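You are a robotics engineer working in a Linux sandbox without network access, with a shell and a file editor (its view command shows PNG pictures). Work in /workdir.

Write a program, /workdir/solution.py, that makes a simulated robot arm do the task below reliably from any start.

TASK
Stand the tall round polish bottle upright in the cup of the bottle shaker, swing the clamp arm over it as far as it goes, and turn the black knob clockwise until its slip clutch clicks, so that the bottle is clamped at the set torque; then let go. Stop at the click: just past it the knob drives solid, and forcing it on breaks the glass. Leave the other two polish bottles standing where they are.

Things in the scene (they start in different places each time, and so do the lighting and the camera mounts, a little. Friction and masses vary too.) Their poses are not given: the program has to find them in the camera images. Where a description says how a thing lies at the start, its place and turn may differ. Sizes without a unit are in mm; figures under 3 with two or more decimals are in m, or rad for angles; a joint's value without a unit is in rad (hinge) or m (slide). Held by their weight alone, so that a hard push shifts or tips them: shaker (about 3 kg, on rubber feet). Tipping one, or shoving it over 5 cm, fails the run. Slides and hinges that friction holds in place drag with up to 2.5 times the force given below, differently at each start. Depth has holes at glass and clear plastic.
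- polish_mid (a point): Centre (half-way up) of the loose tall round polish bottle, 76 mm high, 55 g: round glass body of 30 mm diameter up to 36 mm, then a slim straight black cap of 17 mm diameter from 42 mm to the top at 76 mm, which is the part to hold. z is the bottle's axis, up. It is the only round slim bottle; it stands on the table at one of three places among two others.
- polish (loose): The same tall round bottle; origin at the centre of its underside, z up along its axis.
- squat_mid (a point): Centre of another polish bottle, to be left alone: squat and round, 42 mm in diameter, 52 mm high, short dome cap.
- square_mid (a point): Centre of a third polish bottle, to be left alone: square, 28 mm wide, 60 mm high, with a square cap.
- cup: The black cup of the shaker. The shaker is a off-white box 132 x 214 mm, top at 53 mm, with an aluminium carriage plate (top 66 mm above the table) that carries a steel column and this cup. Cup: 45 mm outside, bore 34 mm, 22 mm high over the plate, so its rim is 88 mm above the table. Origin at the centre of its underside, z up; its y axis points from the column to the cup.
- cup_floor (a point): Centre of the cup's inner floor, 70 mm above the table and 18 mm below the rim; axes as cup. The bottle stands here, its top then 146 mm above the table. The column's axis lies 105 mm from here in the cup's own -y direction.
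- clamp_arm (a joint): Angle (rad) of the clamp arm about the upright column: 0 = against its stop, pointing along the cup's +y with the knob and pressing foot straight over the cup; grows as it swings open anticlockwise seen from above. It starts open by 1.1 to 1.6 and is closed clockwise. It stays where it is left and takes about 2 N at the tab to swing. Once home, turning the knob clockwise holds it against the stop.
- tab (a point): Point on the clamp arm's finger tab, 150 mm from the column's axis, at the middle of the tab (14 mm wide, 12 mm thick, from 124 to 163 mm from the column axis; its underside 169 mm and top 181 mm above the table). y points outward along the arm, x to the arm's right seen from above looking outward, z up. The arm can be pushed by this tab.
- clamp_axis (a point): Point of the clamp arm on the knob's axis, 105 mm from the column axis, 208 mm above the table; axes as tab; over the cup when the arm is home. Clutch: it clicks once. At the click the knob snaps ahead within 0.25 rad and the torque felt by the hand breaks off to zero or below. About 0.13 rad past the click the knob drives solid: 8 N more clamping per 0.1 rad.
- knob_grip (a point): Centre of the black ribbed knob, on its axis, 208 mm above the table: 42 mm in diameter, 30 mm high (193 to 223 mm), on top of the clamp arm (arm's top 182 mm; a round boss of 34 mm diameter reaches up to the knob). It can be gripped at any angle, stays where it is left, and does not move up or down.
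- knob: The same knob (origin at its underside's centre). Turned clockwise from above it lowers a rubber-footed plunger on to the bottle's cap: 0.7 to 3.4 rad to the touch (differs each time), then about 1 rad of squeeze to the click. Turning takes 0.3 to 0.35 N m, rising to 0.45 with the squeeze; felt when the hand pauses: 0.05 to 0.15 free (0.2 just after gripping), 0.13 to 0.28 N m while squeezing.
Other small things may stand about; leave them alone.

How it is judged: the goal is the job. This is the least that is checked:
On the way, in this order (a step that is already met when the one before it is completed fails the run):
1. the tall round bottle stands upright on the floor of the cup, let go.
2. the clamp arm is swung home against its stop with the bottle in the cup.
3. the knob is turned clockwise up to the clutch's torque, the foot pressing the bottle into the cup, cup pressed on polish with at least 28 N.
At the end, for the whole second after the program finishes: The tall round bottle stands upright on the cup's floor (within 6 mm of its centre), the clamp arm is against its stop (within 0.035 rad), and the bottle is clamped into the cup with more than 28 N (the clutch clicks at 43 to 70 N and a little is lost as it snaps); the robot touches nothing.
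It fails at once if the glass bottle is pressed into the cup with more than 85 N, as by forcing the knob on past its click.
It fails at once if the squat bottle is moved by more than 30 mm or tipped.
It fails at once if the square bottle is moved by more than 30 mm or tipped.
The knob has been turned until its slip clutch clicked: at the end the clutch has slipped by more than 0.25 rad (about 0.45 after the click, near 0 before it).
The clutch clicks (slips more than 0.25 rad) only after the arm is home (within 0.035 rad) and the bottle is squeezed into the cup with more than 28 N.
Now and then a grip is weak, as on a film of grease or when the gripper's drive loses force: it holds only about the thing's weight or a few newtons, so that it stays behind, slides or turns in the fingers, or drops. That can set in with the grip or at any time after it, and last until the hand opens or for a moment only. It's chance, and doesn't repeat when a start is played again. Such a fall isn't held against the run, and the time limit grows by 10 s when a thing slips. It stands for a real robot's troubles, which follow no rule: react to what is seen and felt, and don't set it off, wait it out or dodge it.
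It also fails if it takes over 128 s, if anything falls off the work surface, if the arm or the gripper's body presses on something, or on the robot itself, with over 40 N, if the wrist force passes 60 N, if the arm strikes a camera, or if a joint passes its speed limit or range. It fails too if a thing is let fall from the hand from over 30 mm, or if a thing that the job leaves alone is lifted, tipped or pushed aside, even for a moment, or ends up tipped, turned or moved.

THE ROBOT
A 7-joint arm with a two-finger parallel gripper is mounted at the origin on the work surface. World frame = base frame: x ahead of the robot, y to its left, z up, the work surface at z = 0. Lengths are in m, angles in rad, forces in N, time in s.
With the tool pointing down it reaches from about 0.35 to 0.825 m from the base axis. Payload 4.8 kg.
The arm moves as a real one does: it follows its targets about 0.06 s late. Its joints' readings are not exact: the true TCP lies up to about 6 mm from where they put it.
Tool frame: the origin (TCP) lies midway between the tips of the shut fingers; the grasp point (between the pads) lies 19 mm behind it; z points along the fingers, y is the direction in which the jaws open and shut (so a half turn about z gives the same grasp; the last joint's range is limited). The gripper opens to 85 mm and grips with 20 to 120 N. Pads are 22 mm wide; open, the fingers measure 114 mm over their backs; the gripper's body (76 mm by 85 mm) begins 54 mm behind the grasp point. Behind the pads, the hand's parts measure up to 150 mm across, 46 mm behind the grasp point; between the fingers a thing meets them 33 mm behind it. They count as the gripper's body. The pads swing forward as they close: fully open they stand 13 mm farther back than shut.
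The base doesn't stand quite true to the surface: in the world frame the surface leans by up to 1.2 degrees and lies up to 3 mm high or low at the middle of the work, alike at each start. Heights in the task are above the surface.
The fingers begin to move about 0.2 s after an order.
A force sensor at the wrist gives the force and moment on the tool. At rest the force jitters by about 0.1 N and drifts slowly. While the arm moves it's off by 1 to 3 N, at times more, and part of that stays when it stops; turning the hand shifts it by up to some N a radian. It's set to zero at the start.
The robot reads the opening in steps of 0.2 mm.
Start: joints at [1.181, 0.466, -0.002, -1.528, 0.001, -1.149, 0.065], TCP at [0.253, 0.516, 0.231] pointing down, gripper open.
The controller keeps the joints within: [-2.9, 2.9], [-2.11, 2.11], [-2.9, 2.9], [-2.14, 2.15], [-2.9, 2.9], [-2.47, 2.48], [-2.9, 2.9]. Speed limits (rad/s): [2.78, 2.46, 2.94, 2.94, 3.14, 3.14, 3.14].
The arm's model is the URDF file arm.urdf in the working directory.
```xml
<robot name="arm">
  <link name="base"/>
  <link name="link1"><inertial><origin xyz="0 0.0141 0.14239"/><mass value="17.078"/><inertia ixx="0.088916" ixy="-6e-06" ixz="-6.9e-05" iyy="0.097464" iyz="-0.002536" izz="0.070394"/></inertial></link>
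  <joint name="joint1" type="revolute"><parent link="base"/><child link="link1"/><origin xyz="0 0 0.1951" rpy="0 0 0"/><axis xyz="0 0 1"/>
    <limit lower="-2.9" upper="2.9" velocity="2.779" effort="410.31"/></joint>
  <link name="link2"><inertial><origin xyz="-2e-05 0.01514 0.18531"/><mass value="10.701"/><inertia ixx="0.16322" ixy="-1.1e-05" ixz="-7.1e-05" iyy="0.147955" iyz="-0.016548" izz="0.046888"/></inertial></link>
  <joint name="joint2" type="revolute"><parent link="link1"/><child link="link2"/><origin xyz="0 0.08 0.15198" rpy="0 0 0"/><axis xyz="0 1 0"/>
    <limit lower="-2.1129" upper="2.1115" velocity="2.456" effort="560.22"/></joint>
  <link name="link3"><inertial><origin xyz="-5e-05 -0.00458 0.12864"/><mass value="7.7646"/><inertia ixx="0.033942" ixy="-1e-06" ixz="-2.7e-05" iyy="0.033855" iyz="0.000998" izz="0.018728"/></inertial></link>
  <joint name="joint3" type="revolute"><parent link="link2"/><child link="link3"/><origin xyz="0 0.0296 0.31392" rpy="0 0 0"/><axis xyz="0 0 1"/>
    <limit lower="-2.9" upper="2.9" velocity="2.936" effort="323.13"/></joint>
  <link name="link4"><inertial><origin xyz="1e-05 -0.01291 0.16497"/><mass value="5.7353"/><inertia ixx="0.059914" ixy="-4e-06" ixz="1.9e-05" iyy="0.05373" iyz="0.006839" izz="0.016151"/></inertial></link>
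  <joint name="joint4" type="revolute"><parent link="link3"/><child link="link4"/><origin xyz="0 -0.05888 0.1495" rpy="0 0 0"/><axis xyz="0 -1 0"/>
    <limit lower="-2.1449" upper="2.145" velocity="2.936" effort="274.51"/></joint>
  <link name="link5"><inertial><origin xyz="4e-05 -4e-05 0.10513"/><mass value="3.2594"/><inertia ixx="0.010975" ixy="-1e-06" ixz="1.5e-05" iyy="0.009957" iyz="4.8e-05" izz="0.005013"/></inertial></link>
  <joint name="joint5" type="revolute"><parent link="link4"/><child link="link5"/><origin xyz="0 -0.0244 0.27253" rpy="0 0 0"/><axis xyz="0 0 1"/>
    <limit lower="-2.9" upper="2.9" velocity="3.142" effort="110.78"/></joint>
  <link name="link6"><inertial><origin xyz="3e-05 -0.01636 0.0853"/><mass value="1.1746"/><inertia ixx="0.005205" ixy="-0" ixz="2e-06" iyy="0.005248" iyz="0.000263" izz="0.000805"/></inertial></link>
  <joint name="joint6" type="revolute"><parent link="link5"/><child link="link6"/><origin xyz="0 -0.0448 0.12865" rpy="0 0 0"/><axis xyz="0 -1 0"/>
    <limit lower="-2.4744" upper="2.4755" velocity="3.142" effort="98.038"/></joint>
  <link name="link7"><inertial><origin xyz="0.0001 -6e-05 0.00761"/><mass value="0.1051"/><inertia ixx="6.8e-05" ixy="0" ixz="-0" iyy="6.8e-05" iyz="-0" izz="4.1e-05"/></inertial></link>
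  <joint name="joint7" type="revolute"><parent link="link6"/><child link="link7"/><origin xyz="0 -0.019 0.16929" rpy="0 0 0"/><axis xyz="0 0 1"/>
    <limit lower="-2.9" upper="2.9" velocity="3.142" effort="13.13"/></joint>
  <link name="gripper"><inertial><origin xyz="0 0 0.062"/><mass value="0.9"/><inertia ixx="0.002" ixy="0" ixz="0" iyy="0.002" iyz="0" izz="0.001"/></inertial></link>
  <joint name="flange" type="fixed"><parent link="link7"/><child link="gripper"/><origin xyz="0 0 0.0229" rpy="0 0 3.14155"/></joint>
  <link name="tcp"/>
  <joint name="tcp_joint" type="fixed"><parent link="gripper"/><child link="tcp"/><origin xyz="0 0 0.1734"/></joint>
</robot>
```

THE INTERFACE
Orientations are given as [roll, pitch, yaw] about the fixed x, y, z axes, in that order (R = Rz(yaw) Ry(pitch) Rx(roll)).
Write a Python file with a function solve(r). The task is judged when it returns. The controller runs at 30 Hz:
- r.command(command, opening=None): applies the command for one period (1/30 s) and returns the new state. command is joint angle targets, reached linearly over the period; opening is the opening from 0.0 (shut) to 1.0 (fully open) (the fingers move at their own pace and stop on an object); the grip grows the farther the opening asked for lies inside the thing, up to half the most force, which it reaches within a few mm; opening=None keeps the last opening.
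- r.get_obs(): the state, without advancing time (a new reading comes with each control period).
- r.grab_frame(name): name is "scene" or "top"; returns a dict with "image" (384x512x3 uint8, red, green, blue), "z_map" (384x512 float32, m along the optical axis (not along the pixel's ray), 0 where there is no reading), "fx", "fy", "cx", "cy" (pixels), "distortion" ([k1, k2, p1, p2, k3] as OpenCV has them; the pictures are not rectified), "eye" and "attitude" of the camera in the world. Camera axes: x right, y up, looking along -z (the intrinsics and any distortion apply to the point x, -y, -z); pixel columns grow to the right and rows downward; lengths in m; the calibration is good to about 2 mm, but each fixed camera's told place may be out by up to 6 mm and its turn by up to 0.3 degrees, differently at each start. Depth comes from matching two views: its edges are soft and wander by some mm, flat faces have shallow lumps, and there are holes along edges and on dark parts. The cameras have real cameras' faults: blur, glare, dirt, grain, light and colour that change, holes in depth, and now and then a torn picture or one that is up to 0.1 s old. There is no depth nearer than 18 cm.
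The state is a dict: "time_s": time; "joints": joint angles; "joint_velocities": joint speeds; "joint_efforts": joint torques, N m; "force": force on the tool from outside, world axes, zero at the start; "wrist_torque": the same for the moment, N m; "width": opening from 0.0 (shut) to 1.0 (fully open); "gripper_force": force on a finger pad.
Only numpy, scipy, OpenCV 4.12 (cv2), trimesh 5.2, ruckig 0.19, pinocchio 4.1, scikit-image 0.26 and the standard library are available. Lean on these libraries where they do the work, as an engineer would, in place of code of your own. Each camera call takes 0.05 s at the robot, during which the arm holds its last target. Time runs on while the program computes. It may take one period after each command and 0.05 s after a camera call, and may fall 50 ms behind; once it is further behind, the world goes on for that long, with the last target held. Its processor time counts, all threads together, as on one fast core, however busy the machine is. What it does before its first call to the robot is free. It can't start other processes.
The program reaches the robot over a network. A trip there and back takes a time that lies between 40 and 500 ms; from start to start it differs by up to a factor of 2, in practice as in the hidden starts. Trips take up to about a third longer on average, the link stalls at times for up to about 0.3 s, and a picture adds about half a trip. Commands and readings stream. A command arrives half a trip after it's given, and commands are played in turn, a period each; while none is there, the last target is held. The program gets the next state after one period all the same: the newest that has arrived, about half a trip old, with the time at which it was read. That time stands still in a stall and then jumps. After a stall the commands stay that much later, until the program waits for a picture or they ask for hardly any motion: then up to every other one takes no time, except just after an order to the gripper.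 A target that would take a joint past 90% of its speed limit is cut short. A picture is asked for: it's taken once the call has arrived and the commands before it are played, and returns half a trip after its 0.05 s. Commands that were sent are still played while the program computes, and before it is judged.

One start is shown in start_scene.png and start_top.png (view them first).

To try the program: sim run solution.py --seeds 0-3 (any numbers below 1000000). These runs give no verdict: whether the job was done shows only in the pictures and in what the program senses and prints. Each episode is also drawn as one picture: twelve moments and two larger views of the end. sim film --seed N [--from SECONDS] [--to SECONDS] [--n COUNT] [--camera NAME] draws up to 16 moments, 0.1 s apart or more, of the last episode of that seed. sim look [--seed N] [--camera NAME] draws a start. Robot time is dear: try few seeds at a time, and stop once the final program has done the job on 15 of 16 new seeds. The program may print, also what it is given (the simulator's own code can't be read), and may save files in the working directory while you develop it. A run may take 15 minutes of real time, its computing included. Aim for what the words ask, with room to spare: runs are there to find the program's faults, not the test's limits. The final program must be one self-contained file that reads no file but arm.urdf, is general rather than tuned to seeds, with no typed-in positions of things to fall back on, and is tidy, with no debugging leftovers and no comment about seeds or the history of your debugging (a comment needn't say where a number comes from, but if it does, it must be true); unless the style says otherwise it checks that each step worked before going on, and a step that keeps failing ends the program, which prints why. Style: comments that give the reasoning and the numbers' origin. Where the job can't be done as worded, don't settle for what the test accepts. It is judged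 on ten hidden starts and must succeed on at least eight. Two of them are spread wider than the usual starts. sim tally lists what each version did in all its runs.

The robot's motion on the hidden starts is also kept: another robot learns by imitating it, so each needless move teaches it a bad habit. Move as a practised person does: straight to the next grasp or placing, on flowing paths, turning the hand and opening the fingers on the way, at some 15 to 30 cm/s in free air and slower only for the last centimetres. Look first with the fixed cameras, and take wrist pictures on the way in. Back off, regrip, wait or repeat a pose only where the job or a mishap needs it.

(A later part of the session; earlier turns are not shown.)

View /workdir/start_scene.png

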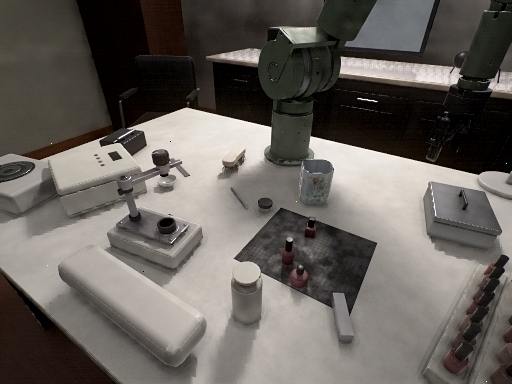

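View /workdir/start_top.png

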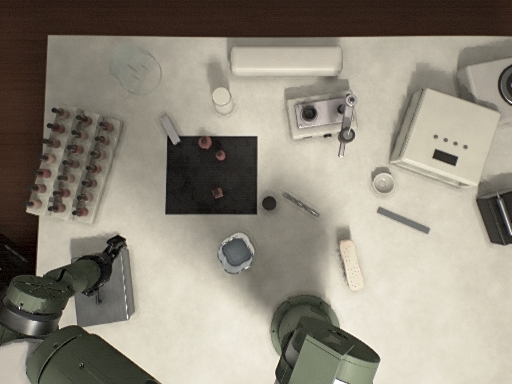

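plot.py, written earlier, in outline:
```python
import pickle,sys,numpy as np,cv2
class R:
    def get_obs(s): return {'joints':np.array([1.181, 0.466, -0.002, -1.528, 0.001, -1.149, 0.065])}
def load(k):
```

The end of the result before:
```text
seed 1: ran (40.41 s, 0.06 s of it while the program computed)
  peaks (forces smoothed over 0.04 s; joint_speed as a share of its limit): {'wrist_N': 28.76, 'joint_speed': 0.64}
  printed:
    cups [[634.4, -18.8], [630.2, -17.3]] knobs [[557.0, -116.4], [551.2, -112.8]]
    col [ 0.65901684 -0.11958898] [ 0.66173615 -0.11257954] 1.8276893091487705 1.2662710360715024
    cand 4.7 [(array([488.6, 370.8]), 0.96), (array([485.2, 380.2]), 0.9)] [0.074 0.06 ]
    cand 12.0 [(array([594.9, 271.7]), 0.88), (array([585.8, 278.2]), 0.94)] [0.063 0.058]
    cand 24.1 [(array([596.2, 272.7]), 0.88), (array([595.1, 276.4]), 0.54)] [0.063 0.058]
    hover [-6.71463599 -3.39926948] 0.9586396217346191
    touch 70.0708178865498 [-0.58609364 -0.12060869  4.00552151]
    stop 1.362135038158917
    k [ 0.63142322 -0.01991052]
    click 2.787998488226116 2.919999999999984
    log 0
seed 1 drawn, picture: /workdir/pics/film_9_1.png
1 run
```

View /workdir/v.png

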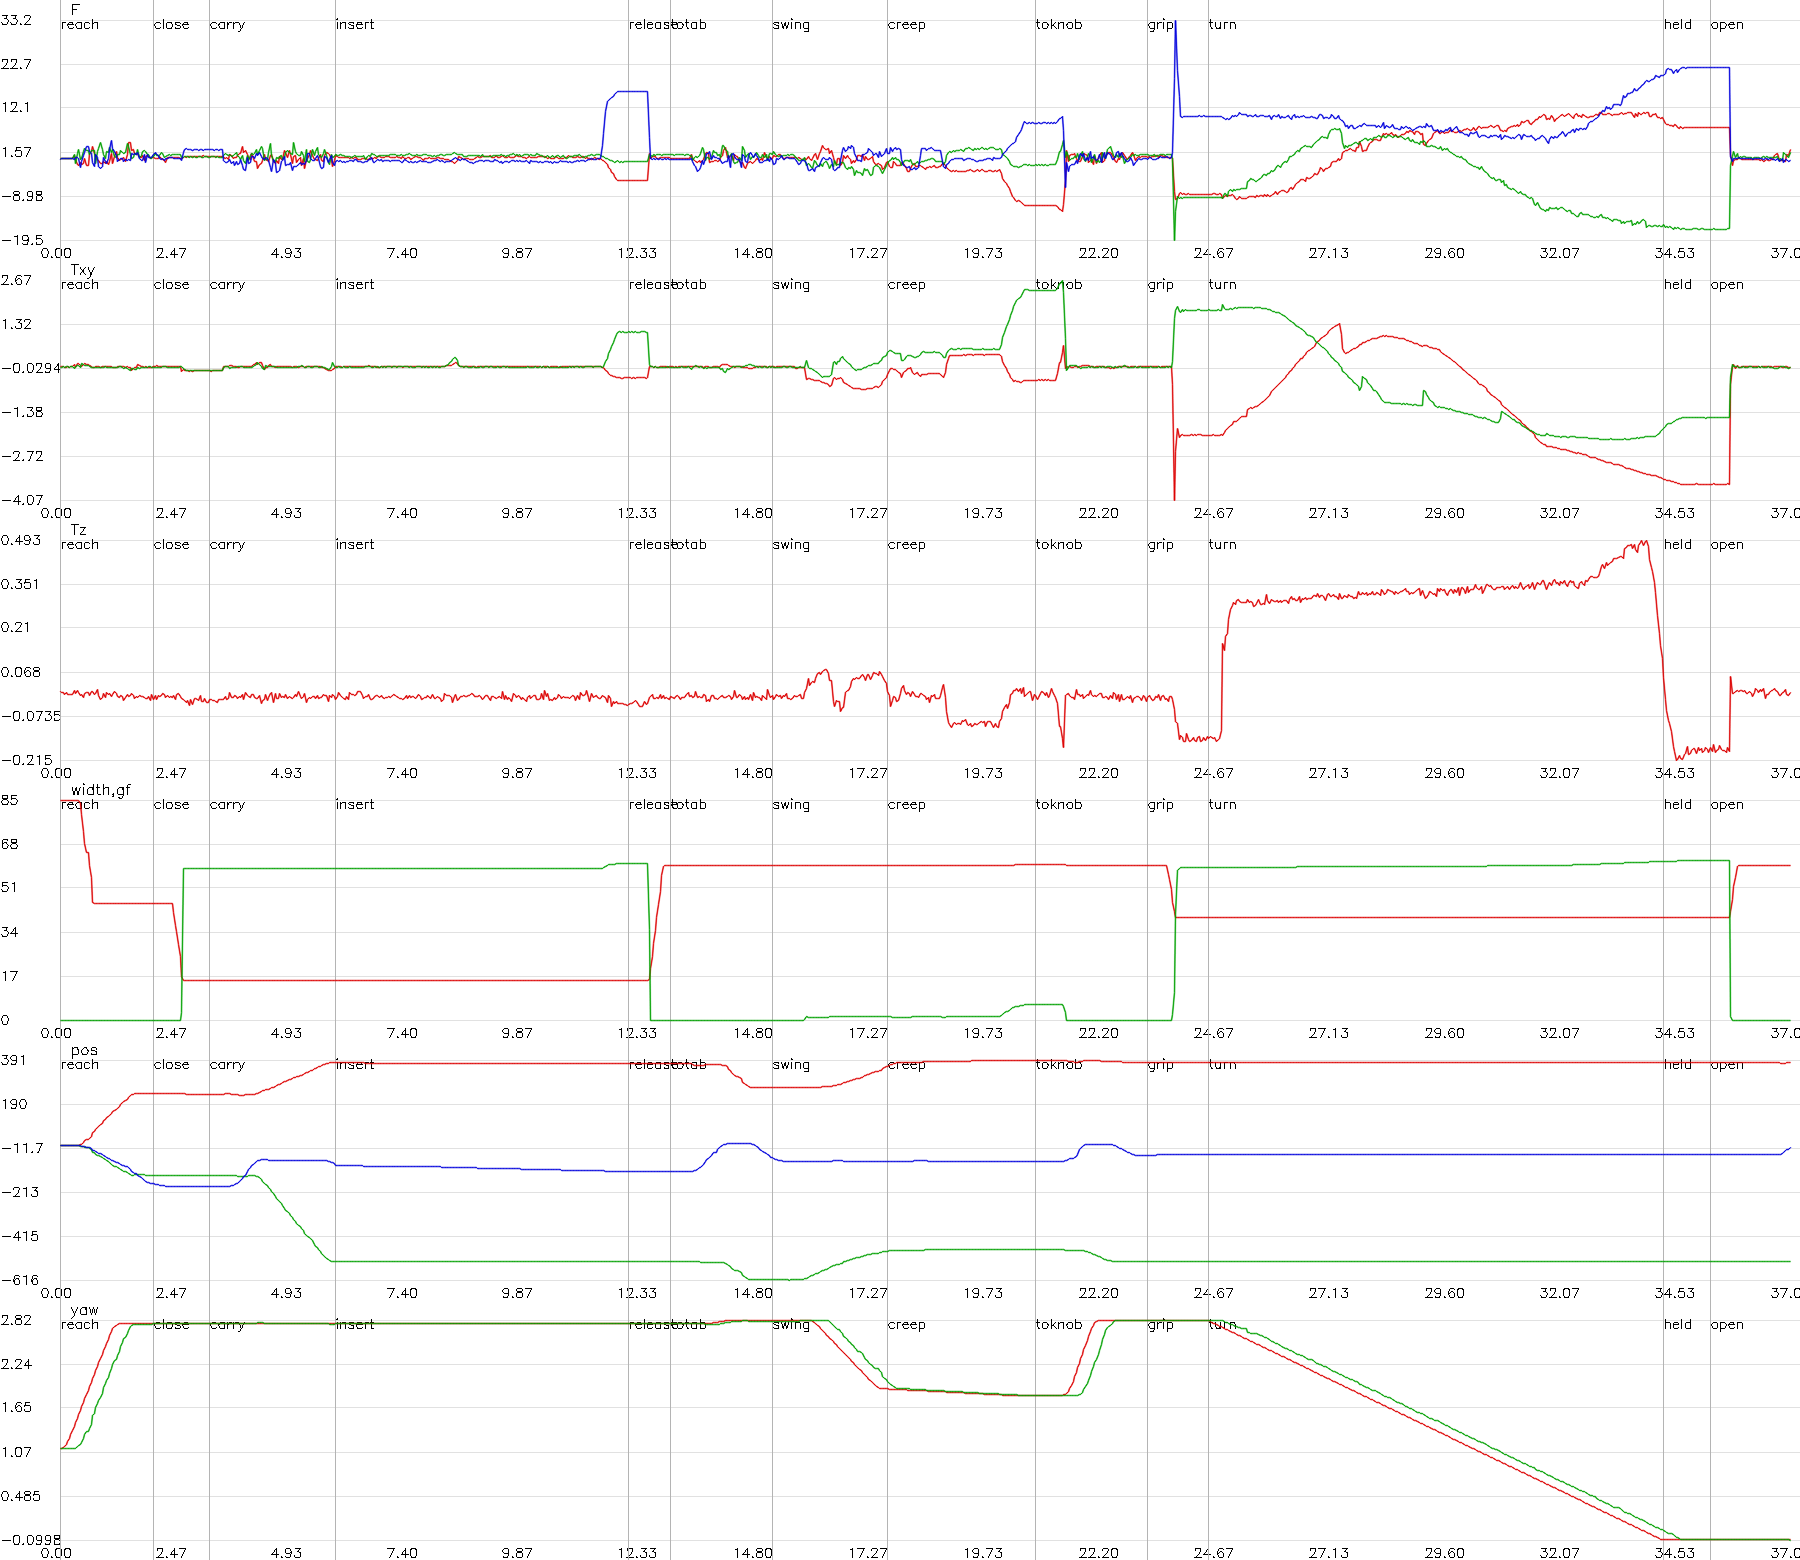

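View /workdir/pics/film_9_1.png

```bash
cd /workdir; cat > t5.py <<'E'
from plot import *
np.set_printoptions(precision=2,suppress=True,linewidth=200)
d=load(0)
def show(a,b,st=1):
    print('---')
    for i in range(int(a*30),int(b*30),st): print(i,round(d['t'][i],2),d['pose'][i,:3]*1e3,round(d['pose'][i,3],3),'cmd',d['cmd'][i,2:]*[1e3,1],d['F'][i],d['T'][i],round(d['w'][i],1),round(d['gf'][i],1))
show(2,2.9,2);show(8.2,8.8,2);show(11.7,12.2);show(20.3,21.1,2);show(24,24.5);show(32.3,35,2)
out=[cv2.resize(f['image'][130:250,120:240,::-1],None,fx=5,fy=5,interpolation=cv2.INTER_CUBIC) for n,f,i in d['fr'][2:]]
cv2.imwrite('v.png',np.hstack(out))
E
python t5.py
```

View /workdir/v.png

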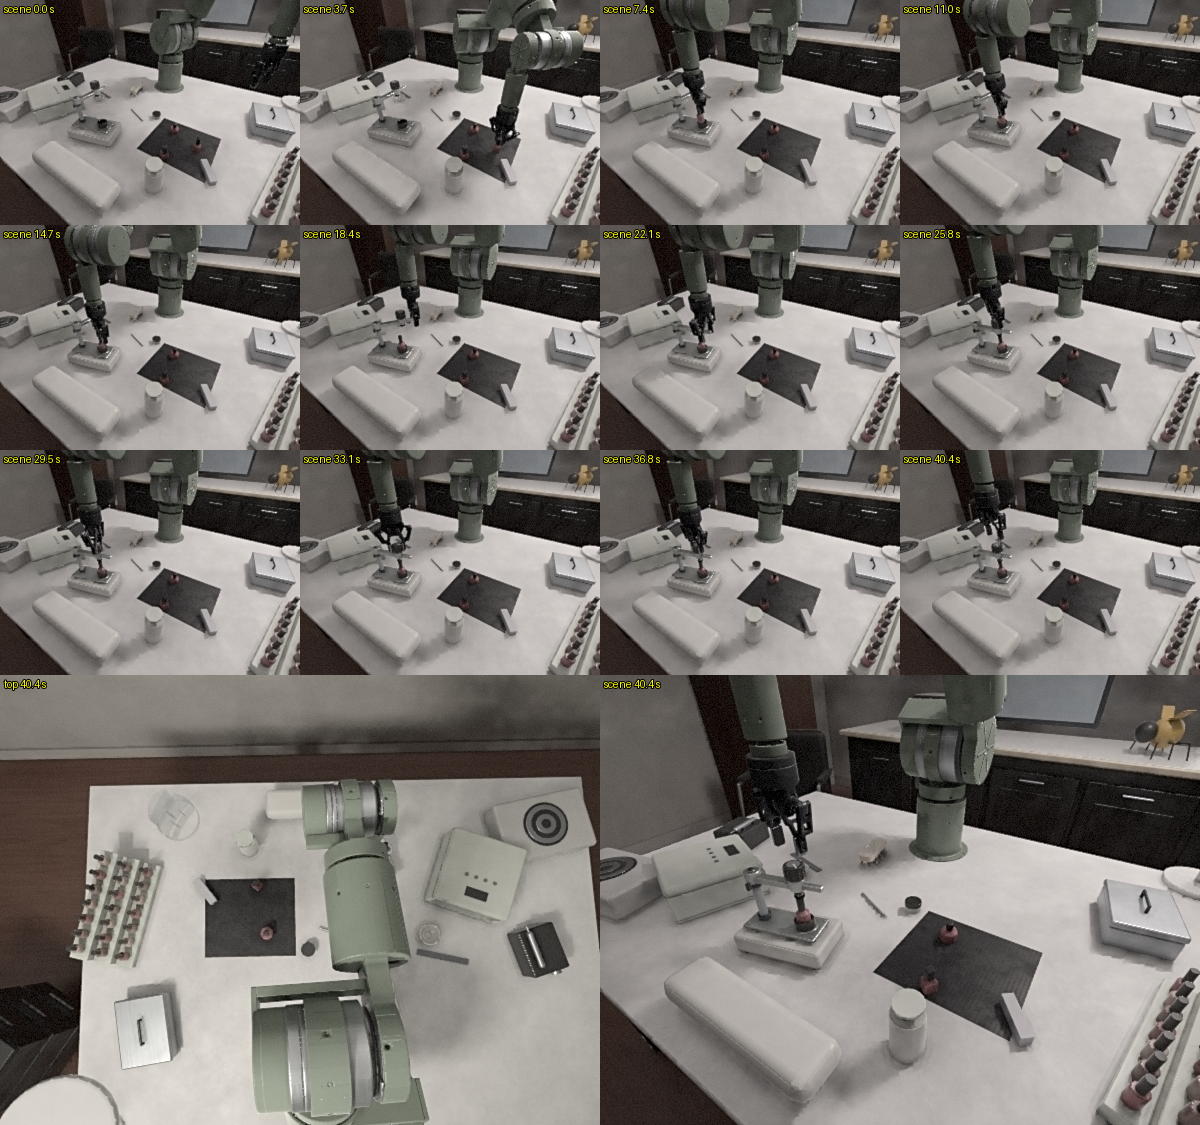

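```text
---
60 2.75 [487.76 375.81  59.54] 2.769 cmd [49.    2.77] [0.15 0.56 0.98] [ 0.02 -0.01 -0.02] 45.1 0.0
62 2.8 [488.19 376.1   56.87] 2.769 cmd [49.    2.77] [0.03 0.81 0.92] [ 0.03 -0.   -0.02] 45.1 0.0
64 2.84 [488.22 376.04  54.59] 2.77 cmd [49.    2.77] [0.59 0.63 0.1 ] [ 0.02 -0.01 -0.01] 45.1 0.0
66 2.88 [487.95 375.82  52.41] 2.77 cmd [49.    2.77] [-0.22  1.19  0.05] [ 0.01  0.   -0.  ] 45.1 0.0
68 2.95 [487.29 375.19  49.67] 2.77 cmd [49.    2.77] [-0.9   0.48 -0.1 ] [ 0.02  0.   -0.01] 45.1 0.0
70 3.08 [486.92 374.8   48.29] 2.77 cmd [49.    2.77] [0.29 0.88 0.24] [ 0.02 -0.   -0.01] 45.1 0.0
72 3.15 [486.97 374.82  48.32] 2.77 cmd [49.    2.77] [0.28 0.95 0.18] [ 0.01 -0.01 -0.01] 45.1 0.0
74 3.22 [486.98 374.82  48.28] 2.77 cmd [49.    2.77] [0.31 0.96 0.07] [ 0.01 -0.01 -0.02] 36.6 0.0
76 3.27 [486.97 374.88  48.3 ] 2.77 cmd [49.    2.77] [ 0.3   0.89 -0.09] [ 0.02 -0.   -0.  ] 29.4 0.0
78 3.35 [486.72 375.16  48.3 ] 2.771 cmd [49.    2.77] [-0.07  0.34 -0.45] [-0.12  0.02 -0.02] 16.9 3.0
80 3.42 [486.63 375.34  48.32] 2.772 cmd [49.    2.77] [0.56 0.4  2.25] [-0.11 -0.09 -0.02] 15.3 58.4
82 3.48 [486.57 375.42  48.33] 2.772 cmd [49.    2.77] [0.5  0.42 2.15] [-0.11 -0.12 -0.02] 15.3 58.4
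84 3.55 [486.58 375.41  48.32] 2.772 cmd [49.    2.77] [0.57 0.43 2.13] [-0.1  -0.11 -0.02] 15.3 58.4
86 3.62 [486.57 375.42  48.32] 2.772 cmd [49.    2.77] [0.56 0.4  2.05] [-0.12 -0.1  -0.02] 15.3 58.4
---
245 9.32 [626.84 -21.7  137.21] 2.772 cmd [134.67   2.77] [-0.05  0.97 -0.55] [ 0.01  0.01 -0.03] 15.3 58.5
247 9.39 [626.97 -21.66 136.87] 2.772 cmd [134.33   2.77] [-0.15  0.84 -0.89] [0.   0.02 0.  ] 15.3 58.5
249 9.46 [627.08 -21.67 136.56] 2.772 cmd [134.     2.77] [-0.28  1.03 -0.83] [ 0.05  0.08 -0.01] 15.3 58.5
251 9.52 [627.2  -21.67 136.27] 2.772 cmd [133.67   2.77] [-0.73  1.01 -0.47] [ 0.06  0.18 -0.02] 15.3 58.5
253 9.59 [627.34 -21.64 136.04] 2.772 cmd [133.33   2.77] [-1.1   1.38 -0.  ] [ 0.1   0.3  -0.01] 15.3 58.5
255 9.66 [627.21 -21.66 135.64] 2.772 cmd [133.     2.77] [-0.52  0.94 -0.19] [ 0.12  0.2  -0.02] 15.3 58.5
257 9.72 [626.79 -21.67 135.08] 2.772 cmd [132.67   2.77] [ 0.32  0.86 -0.4 ] [ 0.01  0.   -0.01] 15.3 58.5
259 9.78 [626.26 -21.67 134.42] 2.772 cmd [132.33   2.77] [-0.18  0.46 -0.18] [ 0.01 -0.   -0.01] 15.3 58.5
261 9.84 [626.   -21.68 134.  ] 2.772 cmd [132.     2.77] [-0.07  0.55 -0.37] [ 0.02  0.   -0.01] 15.3 58.5
263 9.92 [625.88 -21.65 133.56] 2.772 cmd [131.67   2.77] [-0.3   0.82 -0.87] [ 0.01  0.   -0.01] 15.3 58.5
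---
351 12.85 [625.73 -21.44 118.95] 2.771 cmd [117.5    2.77] [-1.54  0.02 13.57] [-0.14  0.27 -0.03] 15.3 59.8
352 12.89 [625.79 -21.41 118.94] 2.771 cmd [117.5    2.77] [-2.23 -0.32 13.94] [-0.21  0.42 -0.01] 15.3 60.0
353 12.92 [625.85 -21.44 118.96] 2.771 cmd [117.5    2.77] [-2.74 -0.5  14.41] [-0.24  0.53 -0.02] 15.3 60.1
354 12.95 [625.87 -21.42 118.94] 2.771 cmd [117.5    2.77] [-3.26 -0.4  14.74] [-0.27  0.64 -0.04] 15.3 60.1
355 12.98 [625.94 -21.44 118.94] 2.771 cmd [117.5    2.77] [-3.67 -0.78 14.88] [-0.28  0.74 -0.03] 15.3 60.2
356 13.02 [626.   -21.43 118.95] 2.771 cmd [117.5    2.77] [-4.4  -0.9  15.34] [-0.29  0.85 -0.03] 15.3 60.2
357 13.06 [626.04 -21.43 118.93] 2.771 cmd [117.5    2.77] [-5.04 -0.72 15.84] [-0.32  0.99 -0.03] 15.3 60.3
358 13.09 [626.11 -21.45 118.94] 2.771 cmd [117.5    2.77] [-5.17 -0.55 15.96] [-0.32  1.06 -0.03] 15.3 60.4
359 13.13 [626.1  -21.42 118.95] 2.771 cmd [117.5    2.77] [-5.31 -0.83 16.16] [-0.31  1.08 -0.03] 15.3 60.4
360 13.17 [626.12 -21.41 118.95] 2.771 cmd [117.5    2.77] [-5.33 -0.66 16.13] [-0.34  1.07 -0.03] 15.3 60.4
361 13.2 [626.11 -21.42 118.95] 2.771 cmd [117.5    2.77] [-5.35 -0.85 16.11] [-0.34  1.08 -0.03] 15.3 60.4
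362 13.22 [626.1  -21.43 118.95] 2.771 cmd [117.5    2.77] [-5.34 -0.78 16.03] [-0.33  1.07 -0.04] 15.3 60.4
363 13.26 [626.11 -21.41 118.94] 2.771 cmd [117.5    2.77] [-5.35 -0.74 16.08] [-0.33  1.07 -0.04] 15.3 60.4
364 13.29 [626.1  -21.44 118.93] 2.771 cmd [118.5    2.77] [-5.36 -0.74 16.11] [-0.32  1.06 -0.04] 15.3 60.4
365 13.3 [626.11 -21.44 118.96] 2.771 cmd [118.5    2.77] [-5.37 -0.72 16.15] [-0.33  1.09 -0.04] 15.3 60.4
---
609 21.84 [641.29  33.29 163.88] 1.833 cmd [164.     1.82] [-7.21 -0.65  2.88] [-0.23  1.45 -0.03] 59.9 3.8
611 21.92 [641.4   33.26 163.83] 1.83 cmd [164.     1.82] [-9.2  -1.7   3.52] [-0.4   1.72 -0.  ] 59.9 4.6
613 22.0 [641.62  33.31 163.81] 1.827 cmd [164.     1.82] [-10.15  -1.82   4.11] [-0.42  1.96  0.01] 60.1 5.2
615 22.06 [641.84  33.33 163.83] 1.825 cmd [164.     1.82] [-10.06  -2.1    5.68] [-0.46  2.09  0.01] 60.1 5.4
617 22.12 [642.19  33.35 163.89] 1.824 cmd [164.     1.82] [-10.51  -1.83   6.89] [-0.47  2.19 -0.  ] 60.1 5.6
619 22.2 [642.36  33.38 163.92] 1.823 cmd [164.     1.82] [-11.3   -1.47   8.77] [-0.41  2.36 -0.01] 60.1 5.8
621 22.27 [642.35  33.42 163.92] 1.823 cmd [164.     1.82] [-11.17  -1.55   8.47] [-0.41  2.36 -0.  ] 60.1 5.8
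623 22.32 [642.36  33.38 163.94] 1.823 cmd [164.     1.82] [-11.24  -1.59   8.47] [-0.41  2.34  0.  ] 60.1 5.8
625 22.38 [642.36  33.4  163.91] 1.823 cmd [164.     1.82] [-11.32  -1.63   8.51] [-0.4   2.36 -0.01] 60.1 5.8
627 22.46 [642.36  33.4  163.93] 1.823 cmd [164.     1.82] [-11.23  -1.59   8.49] [-0.4   2.35 -0.02] 60.1 5.8
629 22.52 [642.36  33.39 163.92] 1.823 cmd [164.     1.82] [-11.31  -1.57   8.51] [-0.4   2.35 -0.  ] 60.1 5.8
631 22.58 [642.35  33.38 163.92] 1.823 cmd [164.     1.82] [-11.28  -1.55   8.52] [-0.4   2.33  0.  ] 60.1 5.8
---
720 25.55 [631.2  -22.04 194.71] 2.821 cmd [194.     2.82] [-8.68 -9.46  9.86] [-2.07  1.76 -0.14] 39.5 59.0
721 25.58 [631.2  -22.06 194.72] 2.821 cmd [194.     2.82] [-8.48 -9.39 10.11] [-2.09  1.71 -0.16] 39.5 59.0
722 25.61 [631.21 -22.07 194.74] 2.821 cmd [194.     2.82] [-8.63 -9.33 10.16] [-2.09  1.75 -0.15] 39.5 59.0
723 25.67 [631.21 -22.05 194.74] 2.821 cmd [194.     2.82] [-8.54 -9.39 10.16] [-2.11  1.74 -0.13] 39.5 59.0
724 25.7 [631.19 -22.04 194.74] 2.821 cmd [194.     2.82] [-8.49 -9.4  10.07] [-2.09  1.74 -0.15] 39.5 59.0
725 25.72 [631.19 -22.06 194.73] 2.821 cmd [194.     2.82] [-8.52 -9.33 10.16] [-2.09  1.72 -0.16] 39.5 59.0
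726 25.75 [631.2  -22.05 194.73] 2.821 cmd [194.     2.82] [-8.52 -9.32 10.11] [-2.06  1.73 -0.15] 39.5 59.0
727 25.78 [631.19 -22.06 194.73] 2.821 cmd [194.     2.82] [-8.56 -9.34 10.19] [-2.08  1.74 -0.14] 39.5 59.0
728 25.82 [631.21 -22.06 194.73] 2.821 cmd [194.     2.82] [-8.54 -9.41 10.16] [-2.07  1.74 -0.15] 39.5 59.0
729 25.86 [631.21 -22.07 194.73] 2.821 cmd [194.     2.82] [-8.58 -9.34 10.09] [-2.1   1.74 -0.15] 39.5 59.0
730 25.89 [631.18 -22.08 194.73] 2.821 cmd [194.     2.82] [-8.55 -9.33 10.13] [-2.07  1.76 -0.14] 39.5 59.0
731 25.93 [631.21 -22.07 194.74] 2.821 cmd [194.     2.82] [-8.58 -9.28 10.22] [-2.07  1.75 -0.14] 39.5 59.0
732 25.97 [631.2  -22.07 194.73] 2.821 cmd [194.     2.82] [-8.54 -9.28 10.16] [-2.08  1.74 -0.16] 39.5 59.0
733 26.0 [631.19 -22.07 194.72] 2.821 cmd [194.     2.82] [-8.54 -9.32 10.14] [-2.1   1.72 -0.15] 39.5 59.0
734 26.03 [631.18 -22.04 194.72] 2.821 cmd [194.     2.82] [-8.6  -9.35 10.22] [-2.08  1.75 -0.14] 39.5 59.0
---
968 33.83 [632.11 -21.73 194.82] 0.632 cmd [194.    0.5] [ 10.85 -12.5    6.33] [-2.56 -2.14  0.35] 39.5 59.9
970 33.88 [632.1  -21.74 194.82] 0.614 cmd [194.     0.48] [ 10.03 -13.08   6.71] [-2.59 -2.14  0.36] 39.5 59.9
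972 33.95 [632.09 -21.74 194.81] 0.594 cmd [194.     0.46] [ 10.32 -13.42   6.29] [-2.62 -2.14  0.35] 39.5 59.9
974 34.02 [632.11 -21.73 194.82] 0.572 cmd [194.     0.44] [ 10.11 -13.9    6.68] [-2.63 -2.15  0.34] 39.5 60.0
976 34.09 [632.09 -21.76 194.83] 0.552 cmd [194.     0.42] [  9.94 -13.03   7.2 ] [-2.65 -2.17  0.36] 39.5 60.0
978 34.13 [632.12 -21.73 194.84] 0.539 cmd [194.    0.4] [ 10.22 -13.34   7.13] [-2.68 -2.16  0.35] 39.5 60.0
980 34.2 [632.11 -21.74 194.82] 0.519 cmd [194.     0.38] [  9.92 -13.46   7.77] [-2.7  -2.17  0.36] 39.5 60.0
982 34.3 [632.12 -21.74 194.85] 0.489 cmd [194.     0.36] [ 10.03 -13.83   8.8 ] [-2.76 -2.18  0.37] 39.5 60.1
984 34.33 [632.11 -21.74 194.83] 0.482 cmd [194.     0.34] [ 10.13 -14.21   9.13] [-2.76 -2.19  0.37] 39.5 60.1
986 34.43 [632.11 -21.76 194.85] 0.449 cmd [194.     0.32] [ 10.56 -13.97   9.51] [-2.81 -2.2   0.37] 39.5 60.2
988 34.5 [632.12 -21.76 194.85] 0.429 cmd [194.    0.3] [ 11.04 -13.66  10.57] [-2.84 -2.22  0.38] 39.5 60.3
990 34.57 [632.12 -21.76 194.85] 0.409 cmd [194.     0.28] [ 10.52 -14.03  11.57] [-2.87 -2.22  0.41] 39.5 60.3
992 34.63 [632.14 -21.76 194.86] 0.389 cmd [194.     0.26] [ 10.57 -14.28  12.55] [-2.92 -2.22  0.42] 39.5 60.4
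994 34.68 [632.14 -21.78 194.88] 0.374 cmd [194.     0.24] [ 10.73 -14.65  12.12] [-2.93 -2.22  0.42] 39.5 60.4
996 34.78 [632.15 -21.78 194.88] 0.347 cmd [194.     0.22] [ 10.38 -15.14  12.34] [-2.96 -2.23  0.42] 39.5 60.5
998 34.83 [632.16 -21.77 194.91] 0.332 cmd [194.    0.2] [ 10.59 -14.59  12.91] [-2.98 -2.22  0.43] 39.5 60.6
1000 34.83 [632.13 -21.78 194.87] 0.329 cmd [194.     0.18] [ 10.5  -14.73  12.94] [-2.99 -2.22  0.44] 39.5 60.6
1002 34.9 [632.13 -21.77 194.86] 0.31 cmd [194.     0.16] [ 11.11 -15.51  13.3 ] [-3.02 -2.21  0.44] 39.5 60.6
1004 35.03 [632.15 -21.78 194.9 ] 0.27 cmd [194.     0.14] [ 10.76 -15.67  14.66] [-3.09 -2.2   0.47] 39.5 60.7
1006 35.09 [632.16 -21.77 194.9 ] 0.252 cmd [194.     0.12] [ 11.13 -15.17  15.66] [-3.1  -2.22  0.47] 39.5 60.8
1008 35.12 [632.17 -21.78 194.9 ] 0.242 cmd [194.    0.1] [ 11.06 -14.86  15.9 ] [-3.13 -2.2   0.48] 39.5 60.8
1010 35.22 [632.15 -21.8  194.9 ] 0.212 cmd [194.     0.08] [  9.72 -15.62  16.7 ] [-3.17 -2.19  0.48] 39.5 60.9
1012 35.28 [632.14 -21.78 194.9 ] 0.197 cmd [194.     0.06] [ 10.17 -15.18  16.41] [-3.19 -2.17  0.45] 39.5 60.9
1014 35.34 [632.15 -21.78 194.92] 0.177 cmd [194.     0.04] [ 10.63 -15.44  17.06] [-3.23 -2.17  0.48] 39.5 61.0
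1016 35.41 [632.15 -21.79 194.9 ] 0.157 cmd [194.     0.02] [ 10.97 -14.66  17.76] [-3.25 -2.14  0.48] 39.5 61.0
1018 35.5 [632.17 -21.82 194.94] 0.13 cmd [194.   0.] [ 11.   -16.56  18.61] [-3.3  -2.13  0.49] 39.5 61.1
1020 35.57 [632.15 -21.81 194.9 ] 0.11 cmd [194.    -0.02] [ 10.09 -16.02  18.54] [-3.3  -2.12  0.43] 39.5 61.1
1022 35.62 [632.19 -21.8  194.92] 0.092 cmd [194.    -0.04] [ 10.48 -16.29  18.91] [-3.32 -2.11  0.39] 39.5 61.2
1024 35.69 [632.17 -21.8  194.92] 0.072 cmd [194.    -0.06] [ 10.77 -16.07  19.93] [-3.34 -2.12  0.32] 39.5 61.2
1026 35.76 [632.16 -21.82 194.94] 0.051 cmd [194.    -0.08] [  9.95 -16.14  19.53] [-3.37 -2.03  0.19] 39.5 61.3
1028 35.82 [632.14 -21.83 194.91] 0.033 cmd [194.   -0.1] [  9.79 -16.26  19.88] [-3.4  -1.93  0.11] 39.5 61.3
1030 35.89 [632.15 -21.83 194.92] 0.011 cmd [194.   -0.1] [  8.47 -16.52  20.4 ] [-3.46 -1.82 -0.02] 39.5 61.3
1032 35.96 [632.16 -21.83 194.93] -0.01 cmd [194.   -0.1] [  8.16 -16.6   21.57] [-3.48 -1.73 -0.09] 39.5 61.4
1034 35.98 [632.16 -21.83 194.93] -0.017 cmd [194.   -0.1] [  7.98 -16.57  21.44] [-3.51 -1.72 -0.12] 39.5 61.4
1036 36.05 [632.15 -21.82 194.93] -0.037 cmd [194.   -0.1] [  8.06 -16.58  20.84] [-3.54 -1.65 -0.19] 39.5 61.4
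1038 36.17 [632.14 -21.86 194.94] -0.072 cmd [194.   -0.1] [  7.39 -16.64  20.74] [-3.57 -1.6  -0.21] 39.5 61.5
1040 36.23 [632.16 -21.85 194.95] -0.091 cmd [194.   -0.1] [  7.64 -17.    21.57] [-3.59 -1.57 -0.21] 39.5 61.5
1042 36.3 [632.14 -21.84 194.91] -0.095 cmd [194.   -0.1] [  7.34 -16.77  21.74] [-3.59 -1.55 -0.2 ] 39.5 61.5
1044 36.37 [632.16 -21.85 194.93] -0.095 cmd [194.   -0.1] [  7.34 -17.    21.82] [-3.6  -1.55 -0.17] 39.5 61.5
1046 36.42 [632.15 -21.85 194.94] -0.095 cmd [194.   -0.1] [  7.49 -16.95  21.73] [-3.6  -1.55 -0.2 ] 39.5 61.5
1048 36.48 [632.15 -21.85 194.93] -0.095 cmd [194.   -0.1] [  7.44 -16.86  21.75] [-3.58 -1.54 -0.18] 39.5 61.5
```

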